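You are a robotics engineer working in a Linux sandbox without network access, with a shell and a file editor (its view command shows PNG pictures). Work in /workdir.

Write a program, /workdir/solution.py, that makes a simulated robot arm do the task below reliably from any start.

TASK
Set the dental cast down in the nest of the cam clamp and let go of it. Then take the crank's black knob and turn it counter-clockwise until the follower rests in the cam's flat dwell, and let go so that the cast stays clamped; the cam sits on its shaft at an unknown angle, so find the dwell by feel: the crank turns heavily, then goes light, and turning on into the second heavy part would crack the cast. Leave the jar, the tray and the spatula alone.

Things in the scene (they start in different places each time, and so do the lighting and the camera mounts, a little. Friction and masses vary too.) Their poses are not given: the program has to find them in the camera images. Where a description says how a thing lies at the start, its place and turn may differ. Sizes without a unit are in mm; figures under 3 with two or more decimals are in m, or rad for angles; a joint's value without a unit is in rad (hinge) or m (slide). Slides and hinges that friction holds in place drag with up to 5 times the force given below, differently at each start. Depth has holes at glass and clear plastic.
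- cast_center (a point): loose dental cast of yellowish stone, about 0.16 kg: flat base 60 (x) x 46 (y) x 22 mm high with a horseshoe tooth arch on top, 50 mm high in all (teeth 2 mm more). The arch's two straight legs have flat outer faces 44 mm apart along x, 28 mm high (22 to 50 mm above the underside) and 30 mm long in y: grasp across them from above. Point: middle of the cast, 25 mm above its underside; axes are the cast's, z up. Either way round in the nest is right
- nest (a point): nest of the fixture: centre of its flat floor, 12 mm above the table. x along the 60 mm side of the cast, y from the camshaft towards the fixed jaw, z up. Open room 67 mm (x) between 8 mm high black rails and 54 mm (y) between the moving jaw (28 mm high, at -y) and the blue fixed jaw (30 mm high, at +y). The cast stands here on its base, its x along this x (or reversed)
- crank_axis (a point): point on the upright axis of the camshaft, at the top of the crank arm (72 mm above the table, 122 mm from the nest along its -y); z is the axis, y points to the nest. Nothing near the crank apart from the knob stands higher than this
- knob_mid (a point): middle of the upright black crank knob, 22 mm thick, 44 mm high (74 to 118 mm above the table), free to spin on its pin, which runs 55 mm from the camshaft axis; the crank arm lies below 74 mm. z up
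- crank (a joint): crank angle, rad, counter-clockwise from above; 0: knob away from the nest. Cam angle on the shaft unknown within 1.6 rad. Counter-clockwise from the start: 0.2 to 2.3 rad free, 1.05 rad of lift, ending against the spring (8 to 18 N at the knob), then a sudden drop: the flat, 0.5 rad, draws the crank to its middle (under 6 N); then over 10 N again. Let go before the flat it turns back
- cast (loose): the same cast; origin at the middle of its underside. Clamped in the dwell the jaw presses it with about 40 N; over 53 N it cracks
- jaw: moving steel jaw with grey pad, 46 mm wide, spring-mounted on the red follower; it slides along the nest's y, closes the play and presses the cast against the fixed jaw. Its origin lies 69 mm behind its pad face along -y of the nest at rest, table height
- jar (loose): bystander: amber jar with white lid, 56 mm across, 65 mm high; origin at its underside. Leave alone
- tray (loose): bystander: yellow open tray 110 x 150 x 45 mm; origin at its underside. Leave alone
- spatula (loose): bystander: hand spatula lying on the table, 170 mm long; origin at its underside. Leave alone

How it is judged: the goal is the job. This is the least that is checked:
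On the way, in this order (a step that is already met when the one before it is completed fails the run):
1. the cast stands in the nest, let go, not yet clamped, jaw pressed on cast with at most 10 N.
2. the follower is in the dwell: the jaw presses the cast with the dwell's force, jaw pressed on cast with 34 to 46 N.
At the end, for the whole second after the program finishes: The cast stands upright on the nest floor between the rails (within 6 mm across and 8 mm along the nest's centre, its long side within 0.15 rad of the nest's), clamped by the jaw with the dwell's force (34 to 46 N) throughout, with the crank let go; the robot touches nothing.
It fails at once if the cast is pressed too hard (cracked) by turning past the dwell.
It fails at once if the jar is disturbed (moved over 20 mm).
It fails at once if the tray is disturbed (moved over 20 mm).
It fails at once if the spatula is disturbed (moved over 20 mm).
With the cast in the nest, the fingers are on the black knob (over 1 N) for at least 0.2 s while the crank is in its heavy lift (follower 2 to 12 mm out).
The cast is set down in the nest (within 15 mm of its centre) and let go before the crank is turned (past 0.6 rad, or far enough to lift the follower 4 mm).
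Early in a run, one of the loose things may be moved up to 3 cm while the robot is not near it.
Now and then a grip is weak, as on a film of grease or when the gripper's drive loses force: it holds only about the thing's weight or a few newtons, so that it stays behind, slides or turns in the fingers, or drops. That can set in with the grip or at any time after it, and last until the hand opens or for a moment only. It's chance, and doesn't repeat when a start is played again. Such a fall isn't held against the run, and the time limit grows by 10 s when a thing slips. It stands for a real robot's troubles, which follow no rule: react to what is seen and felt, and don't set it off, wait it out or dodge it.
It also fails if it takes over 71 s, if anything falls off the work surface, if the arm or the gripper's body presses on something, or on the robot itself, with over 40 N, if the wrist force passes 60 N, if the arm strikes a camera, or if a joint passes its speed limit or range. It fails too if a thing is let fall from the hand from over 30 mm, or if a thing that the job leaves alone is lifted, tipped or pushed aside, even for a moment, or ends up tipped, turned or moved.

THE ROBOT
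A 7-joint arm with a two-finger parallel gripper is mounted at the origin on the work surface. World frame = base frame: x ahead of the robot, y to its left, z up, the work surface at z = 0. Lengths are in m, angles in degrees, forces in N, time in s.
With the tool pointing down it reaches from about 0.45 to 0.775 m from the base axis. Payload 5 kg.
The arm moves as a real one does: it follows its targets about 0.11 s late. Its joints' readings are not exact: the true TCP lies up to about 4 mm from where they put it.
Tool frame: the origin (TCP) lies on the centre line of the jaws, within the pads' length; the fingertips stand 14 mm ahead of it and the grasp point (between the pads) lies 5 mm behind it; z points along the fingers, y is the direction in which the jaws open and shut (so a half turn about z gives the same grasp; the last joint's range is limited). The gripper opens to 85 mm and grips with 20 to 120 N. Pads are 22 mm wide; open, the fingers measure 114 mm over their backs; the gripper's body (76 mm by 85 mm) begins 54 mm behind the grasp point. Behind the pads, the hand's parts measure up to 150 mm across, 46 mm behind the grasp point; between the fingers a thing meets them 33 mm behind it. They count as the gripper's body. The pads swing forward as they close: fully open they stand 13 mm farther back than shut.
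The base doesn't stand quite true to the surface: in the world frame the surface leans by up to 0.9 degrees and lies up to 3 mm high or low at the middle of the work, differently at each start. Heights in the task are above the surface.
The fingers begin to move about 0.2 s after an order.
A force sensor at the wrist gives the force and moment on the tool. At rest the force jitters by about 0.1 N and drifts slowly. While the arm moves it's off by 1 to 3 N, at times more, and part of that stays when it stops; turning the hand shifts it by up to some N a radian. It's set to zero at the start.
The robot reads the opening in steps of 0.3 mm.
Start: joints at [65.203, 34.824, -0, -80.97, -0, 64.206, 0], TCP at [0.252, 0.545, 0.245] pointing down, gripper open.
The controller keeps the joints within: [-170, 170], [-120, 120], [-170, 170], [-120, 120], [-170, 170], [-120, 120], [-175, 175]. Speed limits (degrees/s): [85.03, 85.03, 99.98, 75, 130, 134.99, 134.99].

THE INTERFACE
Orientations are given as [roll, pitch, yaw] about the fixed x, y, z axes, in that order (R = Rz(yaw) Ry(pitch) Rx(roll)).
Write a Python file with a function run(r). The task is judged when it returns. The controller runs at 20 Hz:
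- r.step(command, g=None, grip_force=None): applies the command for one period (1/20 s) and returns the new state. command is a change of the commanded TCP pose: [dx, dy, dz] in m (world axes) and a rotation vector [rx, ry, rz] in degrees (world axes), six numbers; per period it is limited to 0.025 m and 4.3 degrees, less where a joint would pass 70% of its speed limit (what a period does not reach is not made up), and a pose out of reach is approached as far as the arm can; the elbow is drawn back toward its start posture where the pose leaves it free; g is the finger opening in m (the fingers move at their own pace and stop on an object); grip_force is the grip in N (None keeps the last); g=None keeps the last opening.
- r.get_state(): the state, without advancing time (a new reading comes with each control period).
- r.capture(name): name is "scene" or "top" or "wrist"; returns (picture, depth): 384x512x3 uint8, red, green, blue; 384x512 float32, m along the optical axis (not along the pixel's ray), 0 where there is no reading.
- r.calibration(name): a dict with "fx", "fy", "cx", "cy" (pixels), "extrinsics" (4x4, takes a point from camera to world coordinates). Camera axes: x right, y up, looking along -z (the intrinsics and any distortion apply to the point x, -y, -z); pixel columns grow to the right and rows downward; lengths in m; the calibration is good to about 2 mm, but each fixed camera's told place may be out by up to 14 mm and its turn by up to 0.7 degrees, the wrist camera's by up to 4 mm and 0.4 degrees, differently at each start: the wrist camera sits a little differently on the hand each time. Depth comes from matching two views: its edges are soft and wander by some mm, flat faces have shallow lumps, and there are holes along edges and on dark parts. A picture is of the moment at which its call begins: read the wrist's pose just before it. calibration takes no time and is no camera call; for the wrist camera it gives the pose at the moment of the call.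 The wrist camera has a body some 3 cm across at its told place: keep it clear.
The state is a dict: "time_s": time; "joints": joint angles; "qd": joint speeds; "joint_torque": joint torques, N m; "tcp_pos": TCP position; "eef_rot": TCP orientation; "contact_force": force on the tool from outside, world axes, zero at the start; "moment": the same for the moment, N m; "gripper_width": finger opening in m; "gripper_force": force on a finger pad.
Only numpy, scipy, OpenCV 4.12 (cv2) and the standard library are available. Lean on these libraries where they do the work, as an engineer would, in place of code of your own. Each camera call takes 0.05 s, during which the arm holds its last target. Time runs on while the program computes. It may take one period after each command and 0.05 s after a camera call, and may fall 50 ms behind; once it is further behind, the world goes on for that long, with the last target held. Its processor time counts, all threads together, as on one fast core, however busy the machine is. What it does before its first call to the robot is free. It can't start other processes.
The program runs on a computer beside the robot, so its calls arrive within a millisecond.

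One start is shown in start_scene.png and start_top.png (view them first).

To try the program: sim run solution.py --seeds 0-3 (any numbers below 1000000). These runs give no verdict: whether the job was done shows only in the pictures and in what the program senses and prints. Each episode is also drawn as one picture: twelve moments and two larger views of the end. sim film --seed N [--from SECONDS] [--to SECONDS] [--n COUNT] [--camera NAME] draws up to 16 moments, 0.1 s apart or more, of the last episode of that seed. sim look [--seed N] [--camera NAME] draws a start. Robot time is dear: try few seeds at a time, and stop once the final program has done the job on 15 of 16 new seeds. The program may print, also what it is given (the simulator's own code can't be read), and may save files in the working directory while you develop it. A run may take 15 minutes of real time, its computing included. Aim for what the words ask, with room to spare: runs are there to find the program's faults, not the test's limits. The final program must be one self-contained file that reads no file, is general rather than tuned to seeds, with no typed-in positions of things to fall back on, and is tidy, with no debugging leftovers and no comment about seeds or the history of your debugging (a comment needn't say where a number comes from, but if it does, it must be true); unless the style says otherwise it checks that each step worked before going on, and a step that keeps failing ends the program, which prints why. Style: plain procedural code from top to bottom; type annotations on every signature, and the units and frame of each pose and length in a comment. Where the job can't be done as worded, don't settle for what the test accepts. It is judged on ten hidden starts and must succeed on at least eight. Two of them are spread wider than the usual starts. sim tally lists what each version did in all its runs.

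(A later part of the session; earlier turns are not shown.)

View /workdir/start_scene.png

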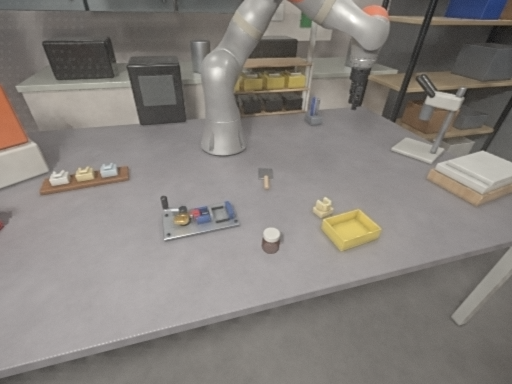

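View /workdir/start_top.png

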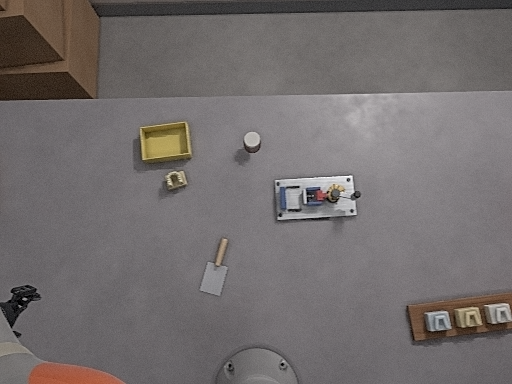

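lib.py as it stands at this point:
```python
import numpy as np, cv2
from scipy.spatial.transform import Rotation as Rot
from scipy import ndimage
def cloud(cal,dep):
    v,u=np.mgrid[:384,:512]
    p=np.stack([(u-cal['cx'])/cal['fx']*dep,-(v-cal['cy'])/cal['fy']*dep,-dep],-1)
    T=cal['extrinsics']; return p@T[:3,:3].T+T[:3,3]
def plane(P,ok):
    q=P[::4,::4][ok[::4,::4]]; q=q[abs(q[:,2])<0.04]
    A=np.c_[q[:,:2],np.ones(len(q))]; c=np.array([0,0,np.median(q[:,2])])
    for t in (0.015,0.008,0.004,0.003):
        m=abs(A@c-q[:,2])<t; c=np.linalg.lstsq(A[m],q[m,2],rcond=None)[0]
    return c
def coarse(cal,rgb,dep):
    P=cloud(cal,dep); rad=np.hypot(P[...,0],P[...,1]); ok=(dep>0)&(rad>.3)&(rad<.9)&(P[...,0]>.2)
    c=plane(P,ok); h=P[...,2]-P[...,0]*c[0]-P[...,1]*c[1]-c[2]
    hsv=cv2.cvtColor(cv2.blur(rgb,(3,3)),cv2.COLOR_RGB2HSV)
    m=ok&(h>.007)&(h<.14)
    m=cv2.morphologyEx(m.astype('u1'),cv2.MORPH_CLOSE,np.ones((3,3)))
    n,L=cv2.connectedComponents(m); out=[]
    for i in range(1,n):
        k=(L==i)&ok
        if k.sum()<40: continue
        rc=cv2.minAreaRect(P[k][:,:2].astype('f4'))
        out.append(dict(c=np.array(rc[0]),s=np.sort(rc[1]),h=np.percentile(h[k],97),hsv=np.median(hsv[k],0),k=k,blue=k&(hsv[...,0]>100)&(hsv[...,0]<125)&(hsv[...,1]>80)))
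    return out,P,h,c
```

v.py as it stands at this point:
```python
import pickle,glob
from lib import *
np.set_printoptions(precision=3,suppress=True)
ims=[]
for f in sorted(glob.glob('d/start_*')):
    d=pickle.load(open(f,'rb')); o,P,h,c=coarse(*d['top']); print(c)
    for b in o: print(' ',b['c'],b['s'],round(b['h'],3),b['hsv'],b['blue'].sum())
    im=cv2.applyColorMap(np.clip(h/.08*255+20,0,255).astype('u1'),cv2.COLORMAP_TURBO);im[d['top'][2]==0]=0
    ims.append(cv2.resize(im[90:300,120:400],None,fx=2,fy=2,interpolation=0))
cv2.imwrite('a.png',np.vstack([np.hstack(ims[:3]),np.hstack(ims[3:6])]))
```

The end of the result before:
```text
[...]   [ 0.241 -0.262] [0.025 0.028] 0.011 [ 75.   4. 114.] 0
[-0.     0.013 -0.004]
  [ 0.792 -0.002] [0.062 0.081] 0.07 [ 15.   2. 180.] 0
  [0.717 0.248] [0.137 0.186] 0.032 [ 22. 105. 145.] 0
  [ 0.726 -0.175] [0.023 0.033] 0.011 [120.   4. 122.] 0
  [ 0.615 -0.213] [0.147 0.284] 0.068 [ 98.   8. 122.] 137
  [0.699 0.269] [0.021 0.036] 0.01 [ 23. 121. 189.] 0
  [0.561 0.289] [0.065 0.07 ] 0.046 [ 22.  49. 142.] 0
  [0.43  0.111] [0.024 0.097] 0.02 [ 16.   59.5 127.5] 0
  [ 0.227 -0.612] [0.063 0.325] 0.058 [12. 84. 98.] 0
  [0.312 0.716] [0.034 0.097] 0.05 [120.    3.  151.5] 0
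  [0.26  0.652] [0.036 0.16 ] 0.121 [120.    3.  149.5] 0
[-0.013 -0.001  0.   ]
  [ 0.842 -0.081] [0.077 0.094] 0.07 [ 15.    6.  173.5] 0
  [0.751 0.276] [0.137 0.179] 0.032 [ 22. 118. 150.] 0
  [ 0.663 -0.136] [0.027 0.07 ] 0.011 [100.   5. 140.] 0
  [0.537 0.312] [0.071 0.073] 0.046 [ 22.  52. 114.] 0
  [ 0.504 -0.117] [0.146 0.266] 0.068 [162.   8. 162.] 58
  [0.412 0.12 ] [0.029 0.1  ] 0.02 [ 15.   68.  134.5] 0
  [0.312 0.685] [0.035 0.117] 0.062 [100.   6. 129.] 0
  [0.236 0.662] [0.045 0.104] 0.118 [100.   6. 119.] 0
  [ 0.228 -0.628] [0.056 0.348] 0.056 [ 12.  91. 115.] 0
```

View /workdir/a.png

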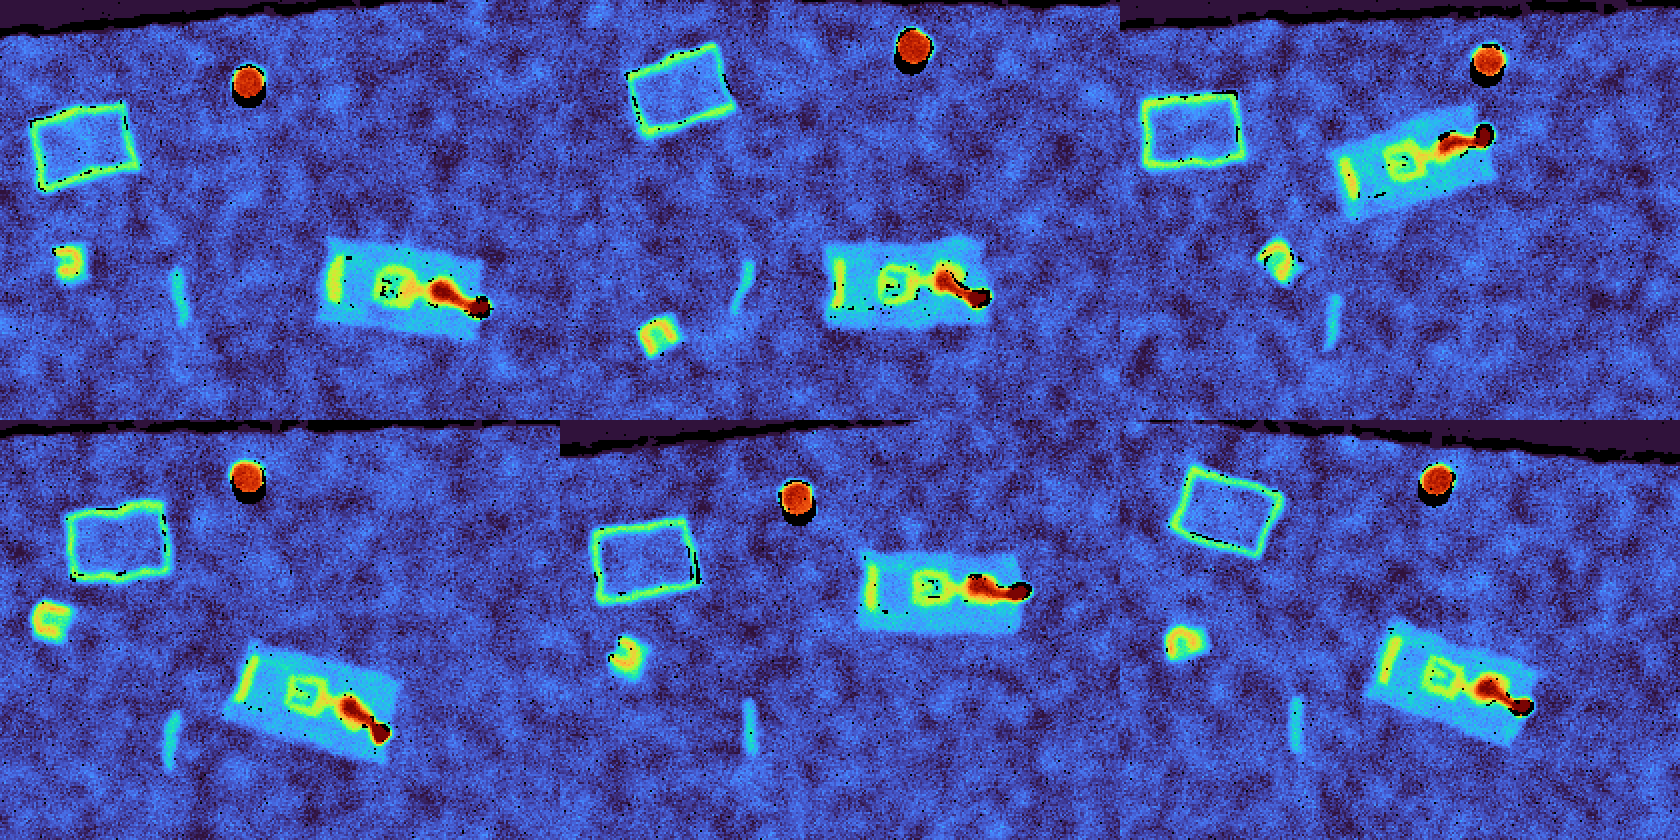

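```bash
cd /workdir; (cat lib.py; cat <<'E'
import pickle,time
def R_of(s): return Rot.from_euler('xyz',s['eef_rot'],degrees=True)
def move(r,p,yaw,g=None,v=.25):
    for it in range(2):
        s=r.get_state(); dp=np.array(p)-s['tcp_pos']; dr=(Rot.from_euler('xyz',[180,0,yaw],degrees=True)*R_of(s).inv()).as_rotvec(degrees=True)
        n=int(max(np.linalg.norm(dp)/v*1.5,np.linalg.norm(dr)/50*1.5,.1)*20)+1
        w=np.diff(.5-.5*np.cos(np.linspace(0,np.pi,n+1)))
        for k in w: r.step(np.r_[dp*k,dr*k],g)
        for k in range(7): s=r.step(np.zeros(6))
        print(round(s['time_s'],2),(np.array(p)-s['tcp_pos'])*1e3,s['eef_rot'],s['contact_force'],s['joints'])
def run(r):
    np.set_printoptions(precision=2,suppress=True,linewidth=200)
    out={}
    def shot(n,c='wrist'): out[n]=(r.calibration(c),*r.capture(c),r.get_state())
    shot('top','top')
    o,P,h,c=coarse(*out['top'][:3])
    cast=[b for b in o if b['s'][1]<.09 and .04<b['h']<.055 and b['hsv'][1]>35][0]
    fx=max(o,key=lambda b:b['blue'].sum())
    q=P[fx['k']][:,:2]; ax=np.linalg.svd(q-q.mean(0),full_matrices=False)[2][0]
    if ax@(P[fx['blue']][:,:2].mean(0)-q.mean(0))<0: ax=-ax
    yaw=np.degrees(np.arctan2(ax[1],ax[0]))
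    move(r,[*cast['c'],.15],65); shot('cast')
    move(r,[*cast['c'],.11],20); shot('cast2')
    move(r,[*cast['c'],.17],yaw)
    n=q.mean(0)+ax*.06
    move(r,[*n,.17],yaw); shot('nest')
    move(r,[*n,.11],yaw); shot('nest2')
    move(r,[*n,.19],yaw)
    n=q.mean(0)-ax*.1
    move(r,[*n,.19],yaw); shot('knob')
    move(r,[*n,.19],yaw-180+1); shot('knob2')
    pickle.dump(out,open('d/w_%d.pkl'%time.time_ns(),'wb'))
E
) > cap2.py; time sim run cap2.py --seeds 0-2
cat > v.py <<'E'
import pickle,glob
from lib import *
import sys
for j,f in enumerate(sorted(glob.glob('d/w_*'))):
    d=pickle.load(open(f,'rb')); ims=[];hs=[]
    for n in ['cast','cast2','nest','nest2','knob','knob2']:
        cal,rgb,dep,s=d[n];P=cloud(cal,dep);c=plane(P,dep>0);h=P[...,2]-P[...,0]*c[0]-P[...,1]*c[1]-c[2];print(n,c)
        im=cv2.applyColorMap(np.clip(h/.12*235+20,0,255).astype('u1'),cv2.COLORMAP_TURBO);im[dep==0]=0
        ims.append(rgb[...,::-1]);hs.append(im)
    cv2.imwrite('w%d.png'%j,np.vstack([np.hstack(ims[:3]),np.hstack(hs[:3]),np.hstack(ims[3:]),np.hstack(hs[3:])]))
E
python3 v.py
```

View /workdir/w0.png

```text
seed 0: ran (23.72 s, 0.17 s of it while the program computed)
  peaks (forces smoothed over 0.04 s; joint_speed as a share of its limit): {'wrist_N': 2.58, 'joint_speed': 0.42}
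  printed:
    3.14 [-0.01  0.01 -0.  ] [-180.   -0.   65.] [ 0.03  0.06 -0.  ] [ 27.34  51.46  -1.29 -66.31   1.15  62.24 -39.  ]
    3.64 [-0.02 -0.01 -0.01] [180.  -0.  65.] [-0.02  0.01 -0.03] [ 27.21  51.46  -1.06 -66.31   0.93  62.24 -38.88]
    5.39 [-0.03 -0.08 -0.07] [180.    -0.01  20.  ] [ 1.54 -1.08  0.05] [ 30.54  54.59  -7.21 -67.12   6.87  58.68   2.76]
    5.89 [0.02 0.04 0.02] [-180.    0.   20.] [ 1.48 -1.12  0.09] [ 29.83  54.52  -5.9  -67.14   5.63  58.61   3.46]
    7.89 [-0.02 -0.    0.01] [180.    -0.    73.24] [-0.2   0.18 -0.03] [ 23.98  50.2    5.   -65.67  -4.26  64.3  -44.2 ]
    8.39 [ 0.01 -0.06 -0.07] [180.    -0.    73.25] [-0.3   0.12 -0.07] [ 24.47  50.16   4.09 -65.67  -3.48  64.28 -44.64]
    10.94 [0.02 0.05 0.04] [-180.      0.01   73.24] [-0.3   0.06  0.09] [  -4.67   28.31    0.22 -105.01   -0.15   46.69  -77.6 ]
    11.44 [-0.01  0.02 -0.01] [-180.     -0.     73.23] [-0.37  0.09  0.06] [  -4.64   28.3     0.19 -105.01   -0.12   46.69  -77.62]
    12.24 [-0.01 -0.02 -0.  ] [-180.      0.     73.25] [-0.36  0.09 -0.11] [  -4.6    34.54    0.14 -106.4    -0.13   39.07  -77.63]
    12.74 [ 0.03 -0.03  0.04] [-180.     -0.     73.23] [-0.34  0.04  0.06] [  -4.58   34.54    0.12 -106.4    -0.11   39.06  -77.63]
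    13.64 [ 0.02  0.02 -0.  ] [-180.      0.     73.24] [-0.49  0.12 -0.12] [  -4.58   26.41    0.11 -104.27   -0.07   49.32  -77.67]
    14.14 [ 0.    0.03 -0.01] [-180.     -0.     73.23] [-0.47  0.17 -0.14] [  -4.57   26.42    0.09 -104.26   -0.05   49.32  -77.68]
    15.49 [-0.02 -0.01  0.  ] [180.    -0.    73.24] [-0.35  0.07 -0.07] [ -21.67   25.58   -2.18 -105.63    1.25   48.81  -97.69]
    15.99 [-0.02 -0.02 -0.01] [180.    -0.    73.24] [-0.4   0.06  0.04] [ -21.89   25.58   -1.89 -105.63    1.09   48.8   -97.56]
    21.79 [ 0.01  0.06 -0.03] [-180.      0.   -105.77] [-0.51 -4.85 -0.05] [  -8.38   26.68  -18.95 -105.63   11.06   49.48   73.09]
    22.29 [ 0.03 -0.    0.04] [ 179.99   -0.   -105.76] [-0.55 -4.98 -0.05] [ -10.3    26.41  -16.5  -105.63    9.58   49.31   74.33]
seed 1: ran (23.84 s, 0.09 s of it while the program computed)
  peaks (forces smoothed over 0.04 s; joint_speed as a share of its limit): {'wrist_N': 2.64, 'joint_speed': 0.36}
  printed:
    3.29 [-0.01 -0.04 -0.01] [180.  -0.  65.] [ 0.11  0.25 -0.05] [ 20.56  34.09  -2.79 -98.89   2.14  47.07 -48.21]
    3.79 [0.04 0.02 0.04] [-179.99    0.01   65.  ] [0.01 0.21 0.01] [ 20.22  34.08  -2.35 -98.9    1.8   47.07 -47.95]
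    5.54 [ 0.03 -0.01 -0.02] [180.   0.  20.] [-1.15 -0.14  0.22] [ 25.17  38.31  -8.99 -99.66   8.21  42.67  -7.97]
    6.04 [-0.03 -0.02 -0.03] [180.    -0.01  20.  ] [-1.23 -0.24  0.12] [ 24.11  38.22  -7.57 -99.66   6.92  42.57  -6.95]
    9.04 [0.02 0.01 0.01] [-180.      0.    105.93] [ 0.61  1.11 -0.05] [ 11.02  32.57   9.96 -98.31  -7.01  49.73 -81.95]
    9.54 [ 0.   -0.02  0.01] [180.    -0.   105.93] [ 0.71  1.14 -0.08] [ 12.2   32.47   8.37 -98.3   -5.88  49.65 -82.83]
    11.14 [-0.05  0.05 -0.05] [179.99   0.   105.92] [ 0.82  1.21 -0.  ] [  -1.08   43.66    3.68  -77.83   -2.98   58.59 -102.79]
    11.64 [0.02 0.01 0.01] [-180.     -0.    105.93] [ 0.83  1.13 -0.02] [  -0.68   43.65    3.04  -77.84   -2.46   58.59 -103.13]
    12.44 [-0.01 -0.01 -0.04] [180.     0.   105.93] [0.75 1.05 0.17] [  -0.13   48.36    2.14  -79.2    -2.02   52.47 -103.41]
    12.94 [-0.05 -0.05  0.  ] [179.99  -0.01 105.93] [0.67 1.06 0.14] [   0.1    48.36    1.77  -79.19   -1.66   52.47 -103.64]
    13.84 [-0.02  0.02  0.01] [180.     0.   105.93] [ 0.71  1.05 -0.24] [   0.34   42.21    1.39  -77.1    -1.07   60.7  -104.04]
    14.34 [ 0.02  0.01 -0.03] [-180.      0.    105.93] [ 0.67  1.18 -0.08] [   0.49   42.2     1.14  -77.1    -0.88   60.71 -104.16]
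    15.69 [-0.01 -0.05  0.01] [180.    -0.   105.93] [ 0.81  1.06 -0.04] [ -11.9    49.8     0.24  -63.12   -0.2    67.09 -117.59]
    16.19 [0.02 0.04 0.02] [-180.     -0.    105.92] [0.74 1.02 0.02] [ -11.88   49.8     0.19  -63.11   -0.16   67.09 -117.61]
    21.99 [-0.02  0.01 -0.  ] [180.    -0.   -73.07] [-2.69  1.8   0.12] [ -5.28  50.35 -12.62 -63.11  10.48  67.58  55.62]
    22.49 [0.   0.01 0.02] [180.     0.   -73.07] [-2.67  1.83  0.19] [ -6.46  50.17 -10.3  -63.11   8.56  67.41  56.66]
seed 2: ran (24.16 s, 0.21 s of it while the program computed)
  peaks (forces smoothed over 0.04 s; joint_speed as a share of its limit): {'wrist_N': 2.56, 'joint_speed': 0.36}
  printed:
    2.91 [-0.02  0.02  0.  ] [179.99  -0.    65.  ] [-0.02 -0.06  0.01] [ 29.82  43.06  -1.62 -82.31   1.35  54.64 -37.15]
    3.41 [-0.06  0.07 -0.05] [180.    -0.    64.99] [0.05 0.01 0.09] [ 29.63  43.06  -1.35 -82.31   1.12  54.65 -37.  ]
    5.16 [ 0.03 -0.01  0.06] [-180.    0.   20.] [-0.42 -0.35  0.1 ] [ 33.97  46.67  -8.05 -83.07   7.56  50.79   3.63]
    5.66 [-0.03 -0.   -0.02] [-180.   -0.   20.] [-0.28 -0.36  0.12] [ 33.09  46.58  -6.69 -83.07   6.27  50.71   4.51]
    7.76 [ 0.01 -0.04 -0.01] [180.     0.    75.14] [-0.07  0.   -0.16] [ 25.15  41.62   5.62 -81.72  -4.46  56.88 -43.34]
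    8.26 [ 0.    0.   -0.02] [-180.     -0.     75.13] [ 0.01  0.08 -0.15] [ 25.76  41.58   4.65 -81.72  -3.68  56.85 -43.87]
    11.41 [ 0.02 -0.   -0.  ] [-180.     -0.     75.13] [0.06 0.15 0.09] [ -18.02   27.72   -1.28 -106.      0.82   46.29  -94.84]
    11.91 [-0.04 -0.02 -0.02] [180.    -0.    75.13] [ 0.11  0.22 -0.05] [ -18.14   27.72   -1.12 -105.99    0.72   46.29  -94.76]
    12.71 [ 0.01 -0.   -0.02] [180.    -0.    75.12] [ 0.1  -0.06  0.09] [ -18.36   34.02   -0.84 -107.4     0.76   38.58  -94.78]
    13.21 [ 0.01 -0.01  0.04] [-180.      0.     75.13] [ 0.05 -0.01  0.05] [ -18.43   34.03   -0.75 -107.39    0.67   38.58  -94.71]
    14.11 [-0.   -0.03  0.03] [-180.     -0.     75.13] [ 0.23  0.09 -0.06] [ -18.47   25.81   -0.69 -105.25    0.41   48.94  -94.49]
    14.61 [0.05 0.01 0.01] [-179.99    0.     75.13] [0.14 0.05 0.01] [ -18.54   25.81   -0.61 -105.25    0.35   48.95  -94.45]
    15.96 [-0.04  0.04 -0.04] [179.99   0.    75.13] [0.06 0.19 0.01] [ -35.2    29.74   -2.19  -98.82    1.39   51.45 -113.09]
    16.46 [ 0.01 -0.01 -0.  ] [-180.     -0.     75.13] [-0.09  0.17 -0.05] [ -35.47   29.74   -1.84  -98.82    1.16   51.46 -112.92]
    22.26 [ 0.01  0.03 -0.01] [ 180.     -0.   -103.87] [-1.14  0.24  0.08] [-24.45  30.64 -16.46 -98.82  10.54  52.06  58.63]
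    22.76 [ 0.   -0.03  0.02] [ 180.      0.   -103.87] [-1.13  0.26  0.09] [-26.4   30.37 -13.84 -98.82   8.84  51.87  59.98]
seed 0 drawn, picture: /workdir/pics/film_9_0.png
seed 1 drawn, picture: /workdir/pics/film_9_1.png
seed 2 drawn, picture: /workdir/pics/film_9_2.png
3 run
cast [-0.0029061   0.00537136  0.0072334 ]
cast2 [0.00097397 0.00941454 0.00391055]
nest [-0.00551871  0.00605829  0.0063677 ]
nest2 [-0.00533849  0.00512242  0.00643107]
knob [-0.00597061  0.00523807  0.00568804]
knob2 [0.00732866 0.00751408 0.00031714]
cast [ 0.00823493  0.00644698 -0.00349325]
cast2 [ 0.00591111  0.00569041 -0.00187409]
nest [ 0.00617144  0.00588461 -0.00448639]
nest2 [ 0.00626764  0.00574471 -0.00439488]
knob [ 0.00537861  0.00573866 -0.00465942]
knob2 [ 0.00046824  0.00978959 -0.00128461]
cast [-0.01301518 -0.00462742  0.00903837]
cast2 [-0.01356283 -0.00173792  0.00898973]
nest [-0.01146241 -0.00740302  0.00781305]
nest2 [-0.01127938 -0.00728629  0.00779583]
knob [-0.01225969 -0.00777011  0.0074584 ]
knob2 [-0.01010909 -0.00054869  0.00727805]

real	0m36.089s
user	0m0.038s
sys	0m0.000s
```

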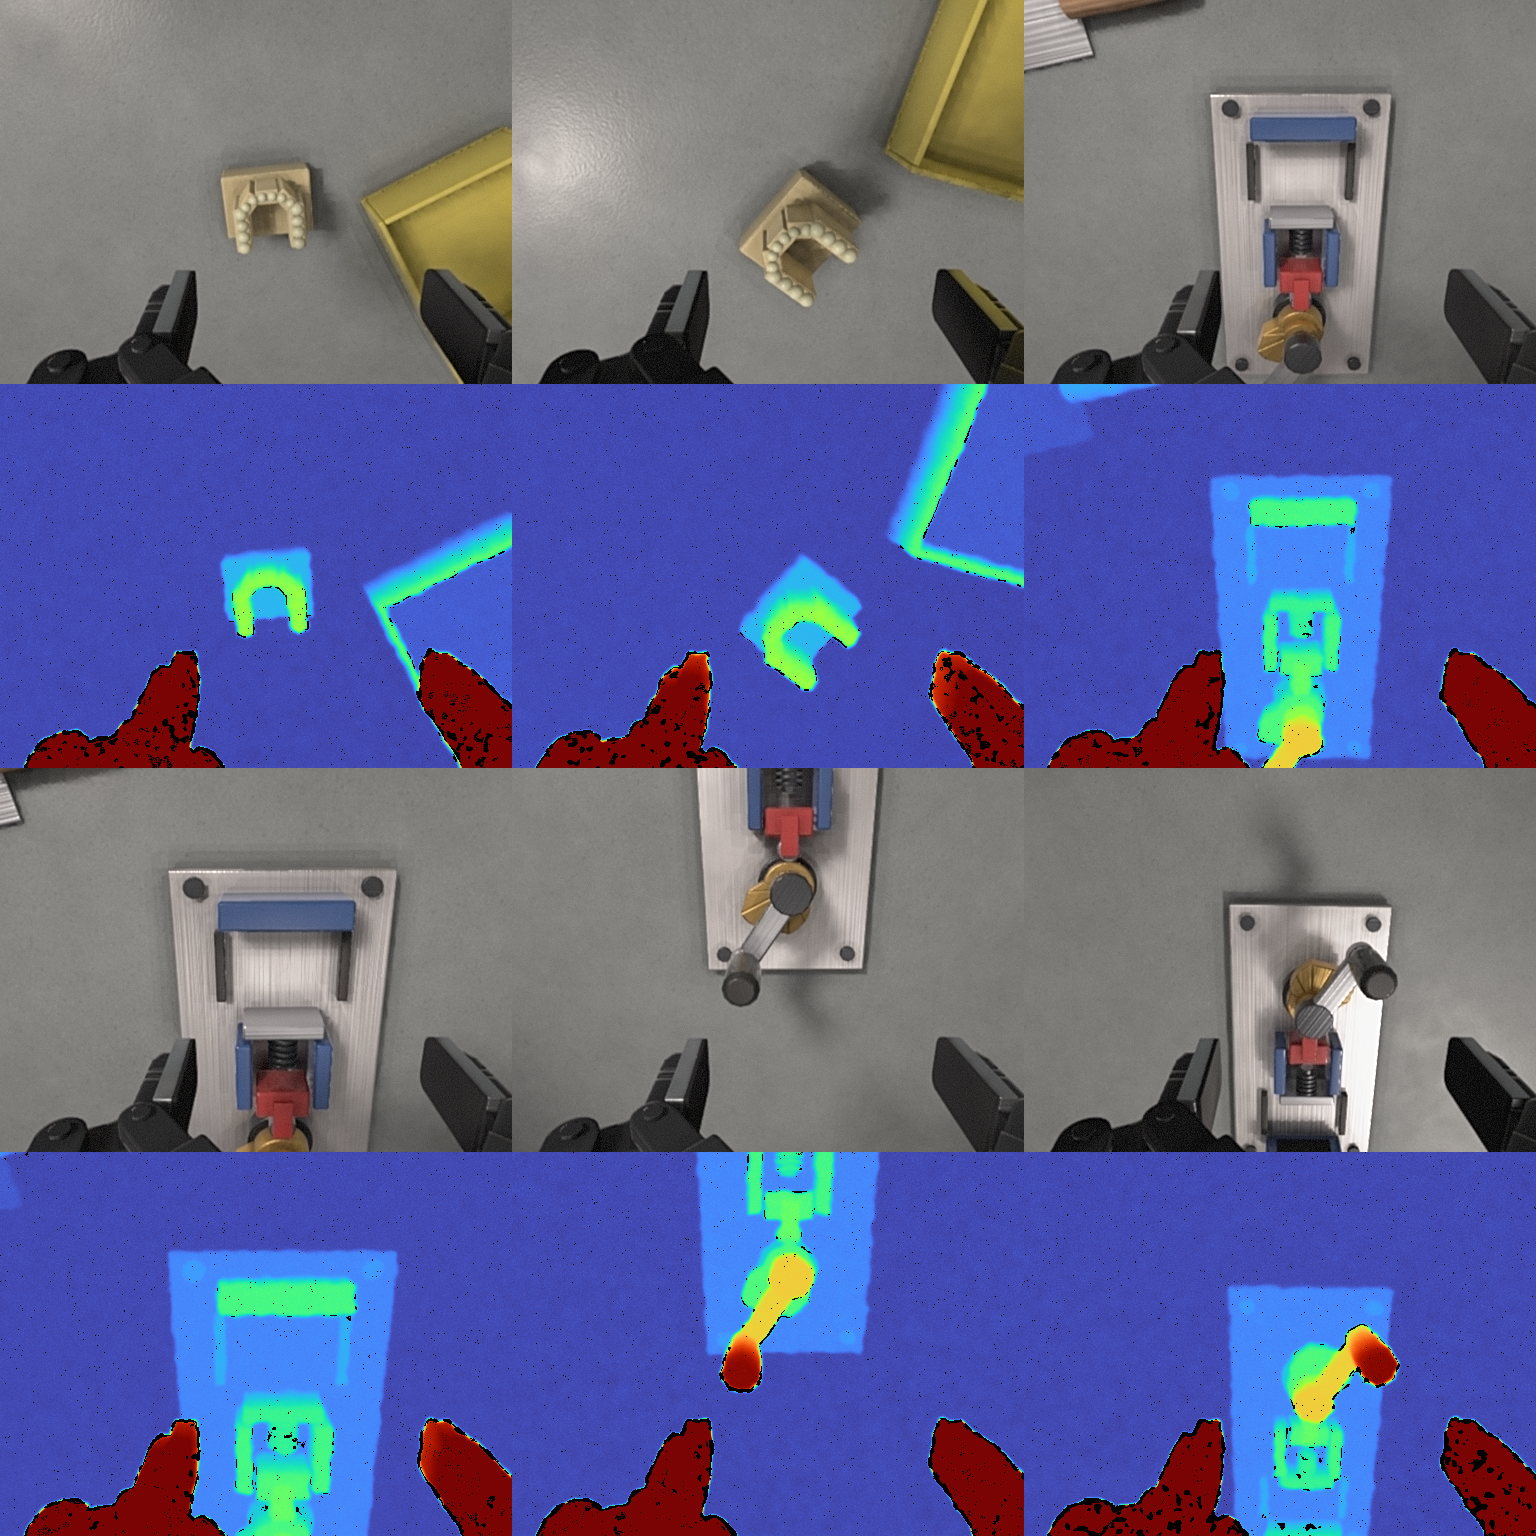

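```bash
cd /workdir; cat > v.py <<'E'
import pickle,glob
from lib import *
np.set_printoptions(precision=1,suppress=True,linewidth=200)
def ortho(P,h,rgb,ok,c,ax,W,H,res=.0004):
    ex=np.array([ax[1],-ax[0]]);q=P[ok][:,:2]-c;u=(q@ex/res+W/2).astype(int);v=(H/2-q@ax/res).astype(int);hh=h[ok];col=rgb[ok]
    m=(u>=0)&(u<W-1)&(v>=0)&(v<H-1);o=np.argsort(hh[m]);u,v,hh,col=u[m][o],v[m][o],hh[m][o],col[m][o]
    A=np.zeros((H,W,3),'u1');B=A.copy()
    hc=cv2.applyColorMap(np.clip(hh/.08*235+20,0,255).astype('u1'),cv2.COLORMAP_TURBO)[:,0]
    for i in range(len(u)): A[v[i]:v[i]+2,u[i]:u[i]+2]=col[i,::-1];B[v[i]:v[i]+2,u[i]:u[i]+2]=hc[i]
    for X in (A,B):
        X[H//2%25::25,::5]=255;X[::5,W//2%25::25]=255;X[H//2,:]=255;X[:,W//2]=255
    return np.hstack([A,B])
top=[];bot=[]
for j,f in enumerate(sorted(glob.glob('d/w_*'))):
    d=pickle.load(open(f,'rb'))
    def get(n):
        cal,rgb,dep,s=d[n];P=cloud(cal,dep);c=plane(P,dep>0);h=P[...,2]-P[...,0]*c[0]-P[...,1]*c[1]-c[2];return P,h,rgb,(dep>0)&(h<.13),s
    P,h,rgb,ok,s=get('cast2')
    m=ok&(h>.015)&(h<.06)&(np.linalg.norm(P[...,:2]-s['tcp_pos'][:2],axis=-1)<.055)
    rc=cv2.minAreaRect((P[m][:,:2]*1e3).astype('f4'));print(rc,np.percentile(h[m],[10,30,80,95,99])*1e3);a=np.radians(rc[2])
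    top.append(ortho(P,h,rgb,ok,np.array(rc[0])/1e3,np.array([np.cos(a),np.sin(a)]),300,300,.0004))
    for n in ('nest2','nest'):
        P,h,rgb,ok,s=get(n);hsv=cv2.cvtColor(rgb,cv2.COLOR_RGB2HSV)
        b=ok&(hsv[...,0]>100)&(hsv[...,0]<125)&(hsv[...,1]>70)&(h>.036);b[250:]=0
        L,k=ndimage.label(b); b=L==np.argmax(np.bincount(L.ravel())[1:])+1
        rc=cv2.minAreaRect((P[b][:,:2]*1e3).astype('f4'));print(n,rc,np.median(h[b]),np.median(hsv[b],0))
    a=np.radians(rc[2]+(90 if rc[1][0]>rc[1][1] else 0));ax=np.array([np.cos(a),np.sin(a)]);ax*=np.sign(ax[1])
    bot.append(ortho(P,h,rgb,ok,np.array(rc[0])/1e3-ax*.1,ax,300,700))
cv2.imwrite('a.png',np.vstack([np.hstack(top),np.hstack(bot)]))
E
python3 v.py
```

View /workdir/a.png

View /workdir/w1.png

```text
((587.1679077148438, 298.94964599609375), (64.53560638427734, 75.44715881347656), 58.786293029785156) [20.7 22.2 50.3 52.6 53.7]
nest2 ((496.4398193359375, -0.6892280578613281), (16.3132266998291, 70.32471466064453), 73.21243286132812) 0.04186554196818878 [111. 103. 130.]
nest ((495.9476623535156, -0.5788097381591797), (16.131956100463867, 69.43643951416016), 73.10189056396484) 0.04182586944888533 [111. 106. 129.]
((533.7990112304688, 284.60723876953125), (71.49496459960938, 55.1335334777832), 7.987520217895508) [21.  22.4 50.3 52.6 53.6]
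nest2 ((457.29754638671875, -121.26034545898438), (16.2488956451416, 69.16657257080078), 75.87425994873047) 0.041819562727123526 [112. 101. 132.]
nest ((457.43536376953125, -121.24681091308594), (15.248764991760254, 69.24455261230469), 75.26556396484375) 0.041847160756027825 [112. 102. 133.]
((522.0476684570312, 136.73825073242188), (70.74087524414062, 36.49209213256836), 44.349334716796875) [21.3 22.9 50.6 52.9 53.9]
nest2 ((629.6713256835938, 32.80154037475586), (69.68860626220703, 17.2310733795166), 14.613350868225098) 0.041759178369071503 [112.  91. 152.]
nest ((629.0586547851562, 32.2739372253418), (68.03912353515625, 15.73182201385498), 15.775300025939941) 0.04183155265118285 [112.  89. 154.]
```

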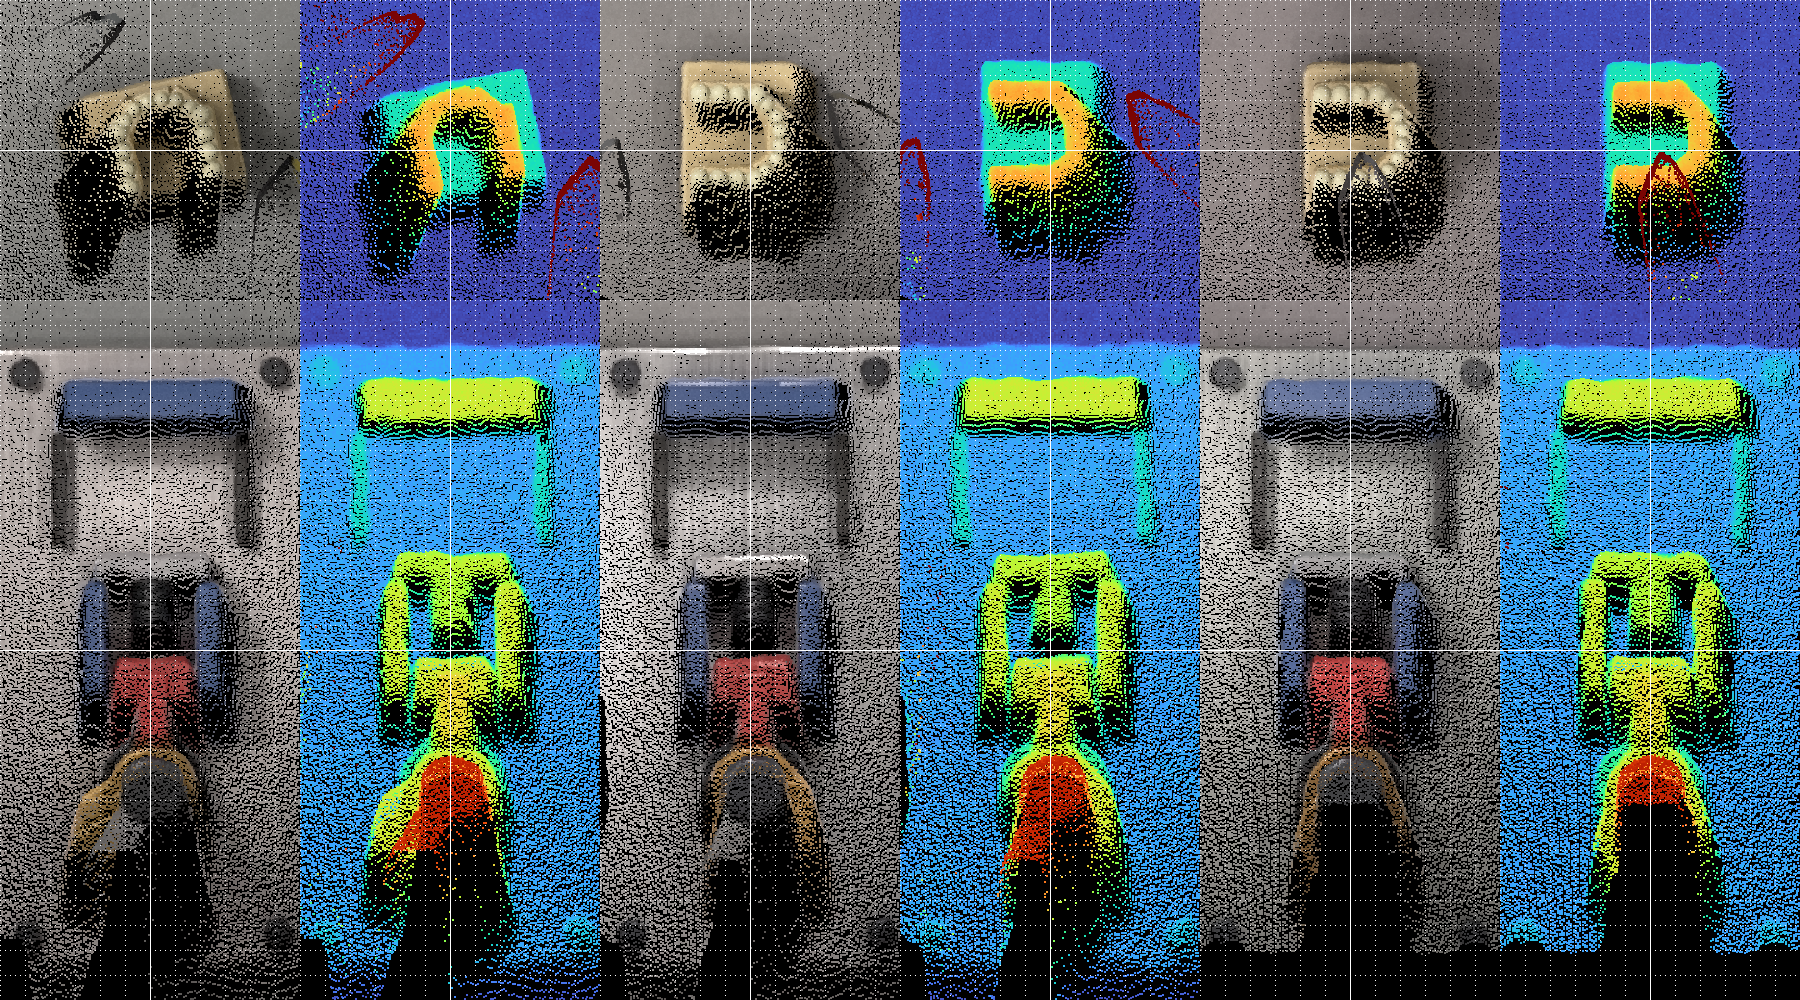

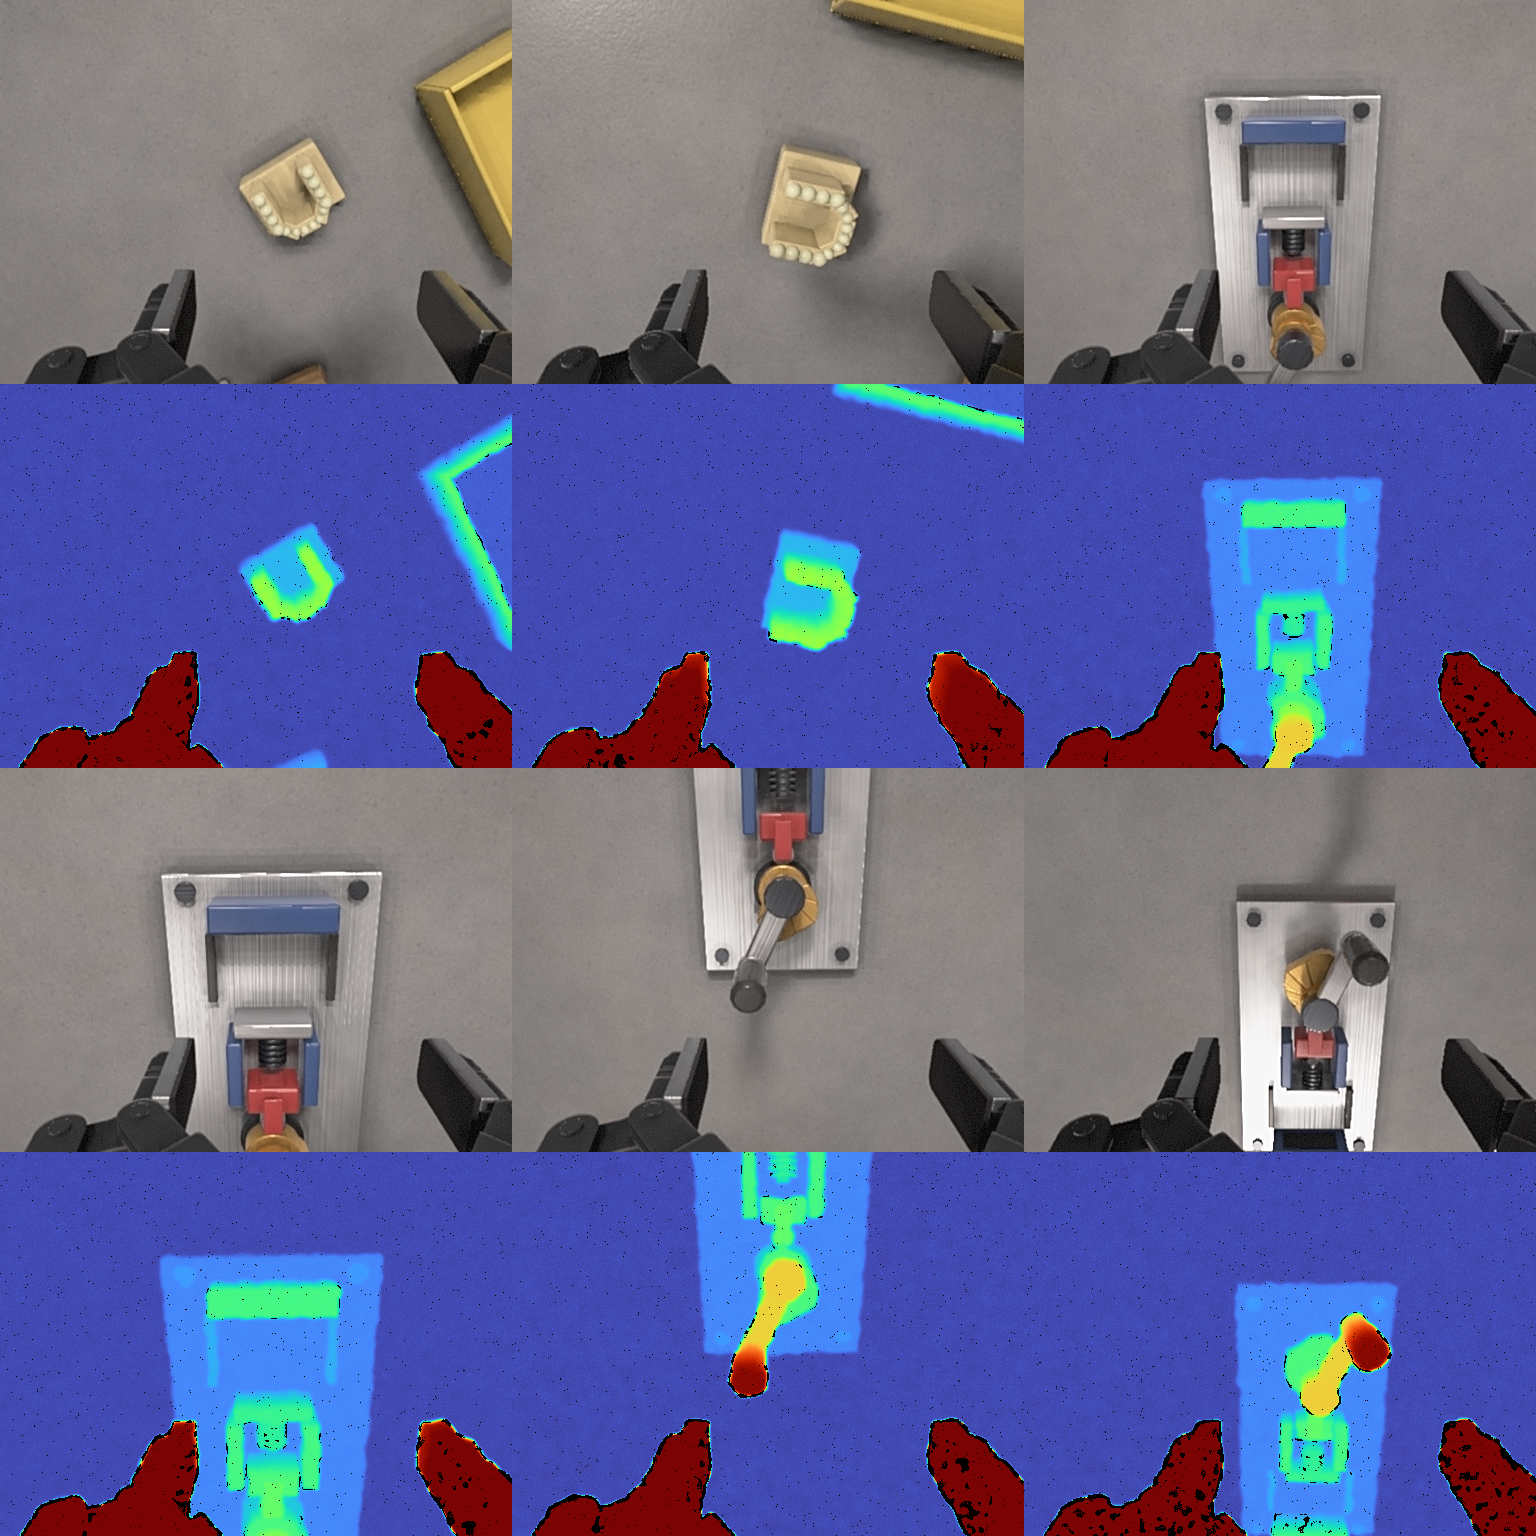

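```bash
cd /workdir; cat > v.py <<'E'
import pickle,glob,time
from lib import *
from scipy.optimize import least_squares
np.set_printoptions(precision=1,suppress=True,linewidth=200)
def sdf(p,k):
    def box(q): return np.linalg.norm(np.maximum(q,0),axis=-1)+np.minimum(q.max(-1),0)
    x,y,z=abs(p[:,0]),p[:,1],p[:,2]
    base=box(np.c_[x-30,abs(y)-23,abs(z-11)-11])
    outer=np.max([x-22,y-k[0],(x+y-k[1])*.707,-y-k[2]],0)
    inner=np.max([x-k[3],y-k[4],(x+y-k[5])*.707],0)
    arch=box(np.c_[np.maximum(outer,-inner),z-k[6]])
    return np.minimum(base,np.maximum(arch,11-z))
k0=np.array([20,31,21,12,10,17,52.])
S=[];ims=[]
for j,f in enumerate(sorted(glob.glob('d/w_*'))):
    d=pickle.load(open(f,'rb'))
    for n in('cast','cast2'):
        cal,rgb,dep,s=d[n];P=cloud(cal,dep);c=plane(P,dep>0);h=P[...,2]-P[...,0]*c[0]-P[...,1]*c[1]-c[2]
        hsv=cv2.cvtColor(cv2.blur(rgb,(3,3)),cv2.COLOR_RGB2HSV)
        near=np.linalg.norm(P[...,:2]-s['tcp_pos'][:2],axis=-1)<.06
        m=(dep>0)&(h>.008)&(h<.06)
        print('cast',np.percentile(hsv[m&near],[5,50,95],axis=0).T.ravel(),'other',np.percentile(hsv[m&~near],[5,50,95],axis=0).T.ravel(),'table',np.percentile(hsv[abs(h)<.002],[5,50,95],axis=0).T.ravel())
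        g=cv2.morphologyEx(dep,cv2.MORPH_GRADIENT,np.ones((3,3)))
        m&=near&(g<.008)&(hsv[...,1]>35)
        q=np.c_[P[m][:,:2],h[m]]*1e3; q=q[::max(1,len(q)//1200)]
        res=lambda x,q=q,k=k0: sdf(Rot.from_rotvec(x[3:6]/30).inv().apply(q-x[:3]),k)
        t=time.time()
        c0=q[q[:,2]>44].mean(0)
        st=[np.r_[c0[:2],0,0,0,a*30] for a in np.arange(-3,3.2,.26)]
        st.sort(key=lambda x:np.minimum(abs(res(x)),4).mean())
        o=least_squares(res,st[0],loss='cauchy',f_scale=1,max_nfev=30)
        print(len(q),o.x[:3],Rot.from_rotvec(o.x[3:]/30).as_euler('xyz',degrees=True),(abs(o.fun)<1.5).mean(),time.time()-t)
        L=Rot.from_rotvec(o.x[3:6]/30).inv().apply(np.c_[P[m][:,:2],h[m]]*1e3-o.x[:3]);S.append(L)
        im=np.zeros((400,400,3),'u1');col=cv2.applyColorMap(np.clip(L[:,2]*4.5,0,255).astype('u1'),cv2.COLORMAP_TURBO)[:,0]
        for p,cc in zip(L,col): cv2.circle(im,(int(200+p[0]*5),int(200-p[1]*5)),1,cc.tolist(),-1)
        im[::50,::3]=255;im[::3,::50]=255
        ims.append(im)
L=np.vstack(S);print(least_squares(lambda k:sdf(L,k),k0,loss='cauchy').x)
cv2.imwrite('a.png',np.vstack([np.hstack(ims[0::2]),np.hstack(ims[1::2])]))
E
python3 v.py
```

View /workdir/a.png

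```text
cast [ 19.  20.  24.  53.  79.  98.  88. 157. 201.] other [ 23.   24.   24.   43.1 138.  152.  114.1 153.  192. ] table [ 17.  21.  25.   8.  10.  19. 110. 130. 147.]
1582 [595.1 298.5  -0.3] [  0.1   0.1 -20. ] 0.8824273072060683 0.06444001197814941
cast [ 19.  20.  24.  53.  83. 113.  80. 130. 198.] other [ 23.  24.  24.  11. 135. 160. 102. 139. 184.] table [ 15.  20.  24.   8.  11.  18. 105. 134. 178.]
1211 [592.8 299.7  -0.2] [  0.2  -0.1 -19. ] 0.9289843104872006 0.05450081825256348
cast [ 19.  20.  24.  52.  82.  96. 128. 195. 225.] other [ 13.   21.   22.   16.4 126.  149.   99.  126.  220. ] table [ 10.  12.  15.  15.  17.  23. 101. 138. 147.]
1582 [541.3 288.1  -0.3] [  -1.4    0.4 -172.2] 0.9241466498103666 0.048810482025146484
cast [ 19.  20.  24.  52.  84.  98. 138. 188. 222.] other [ 11.   21.   22.   15.  115.  151.8  95.2 123.  217. ] table [ 10.  12.  15.  15.  17.  21. 102. 139. 154.]
1248 [538.5 289.3  -0.2] [  -1.1    0.4 -171.8] 0.938301282051282 0.03813481330871582
cast [ 18.  19.  22.  55.  80. 101. 113. 171. 218.] other [  0.  19. 120.   4.  87. 121.  89. 136. 227.] table [  0.   3.   6.  16.  17.  21. 121. 144. 154.]
1249 [527.9 134.3  -0.4] [  -2.    -0.1 -135.5] 0.9343474779823859 0.04248929023742676
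cast [ 18.  19.  23.  52.  82. 107. 107. 166. 222.] other [  3.  15.  19.  15.  85. 102. 106. 177. 228.] table [  0.   3.   5.  16.  18.  21. 103. 146. 158.]
1206 [529.  136.7  -0.2] [  -1.4    0.  -135.1] 0.9320066334991708 0.04033231735229492
[20.2 29.8 20.7 12.  10.  16.2 52. ]
```

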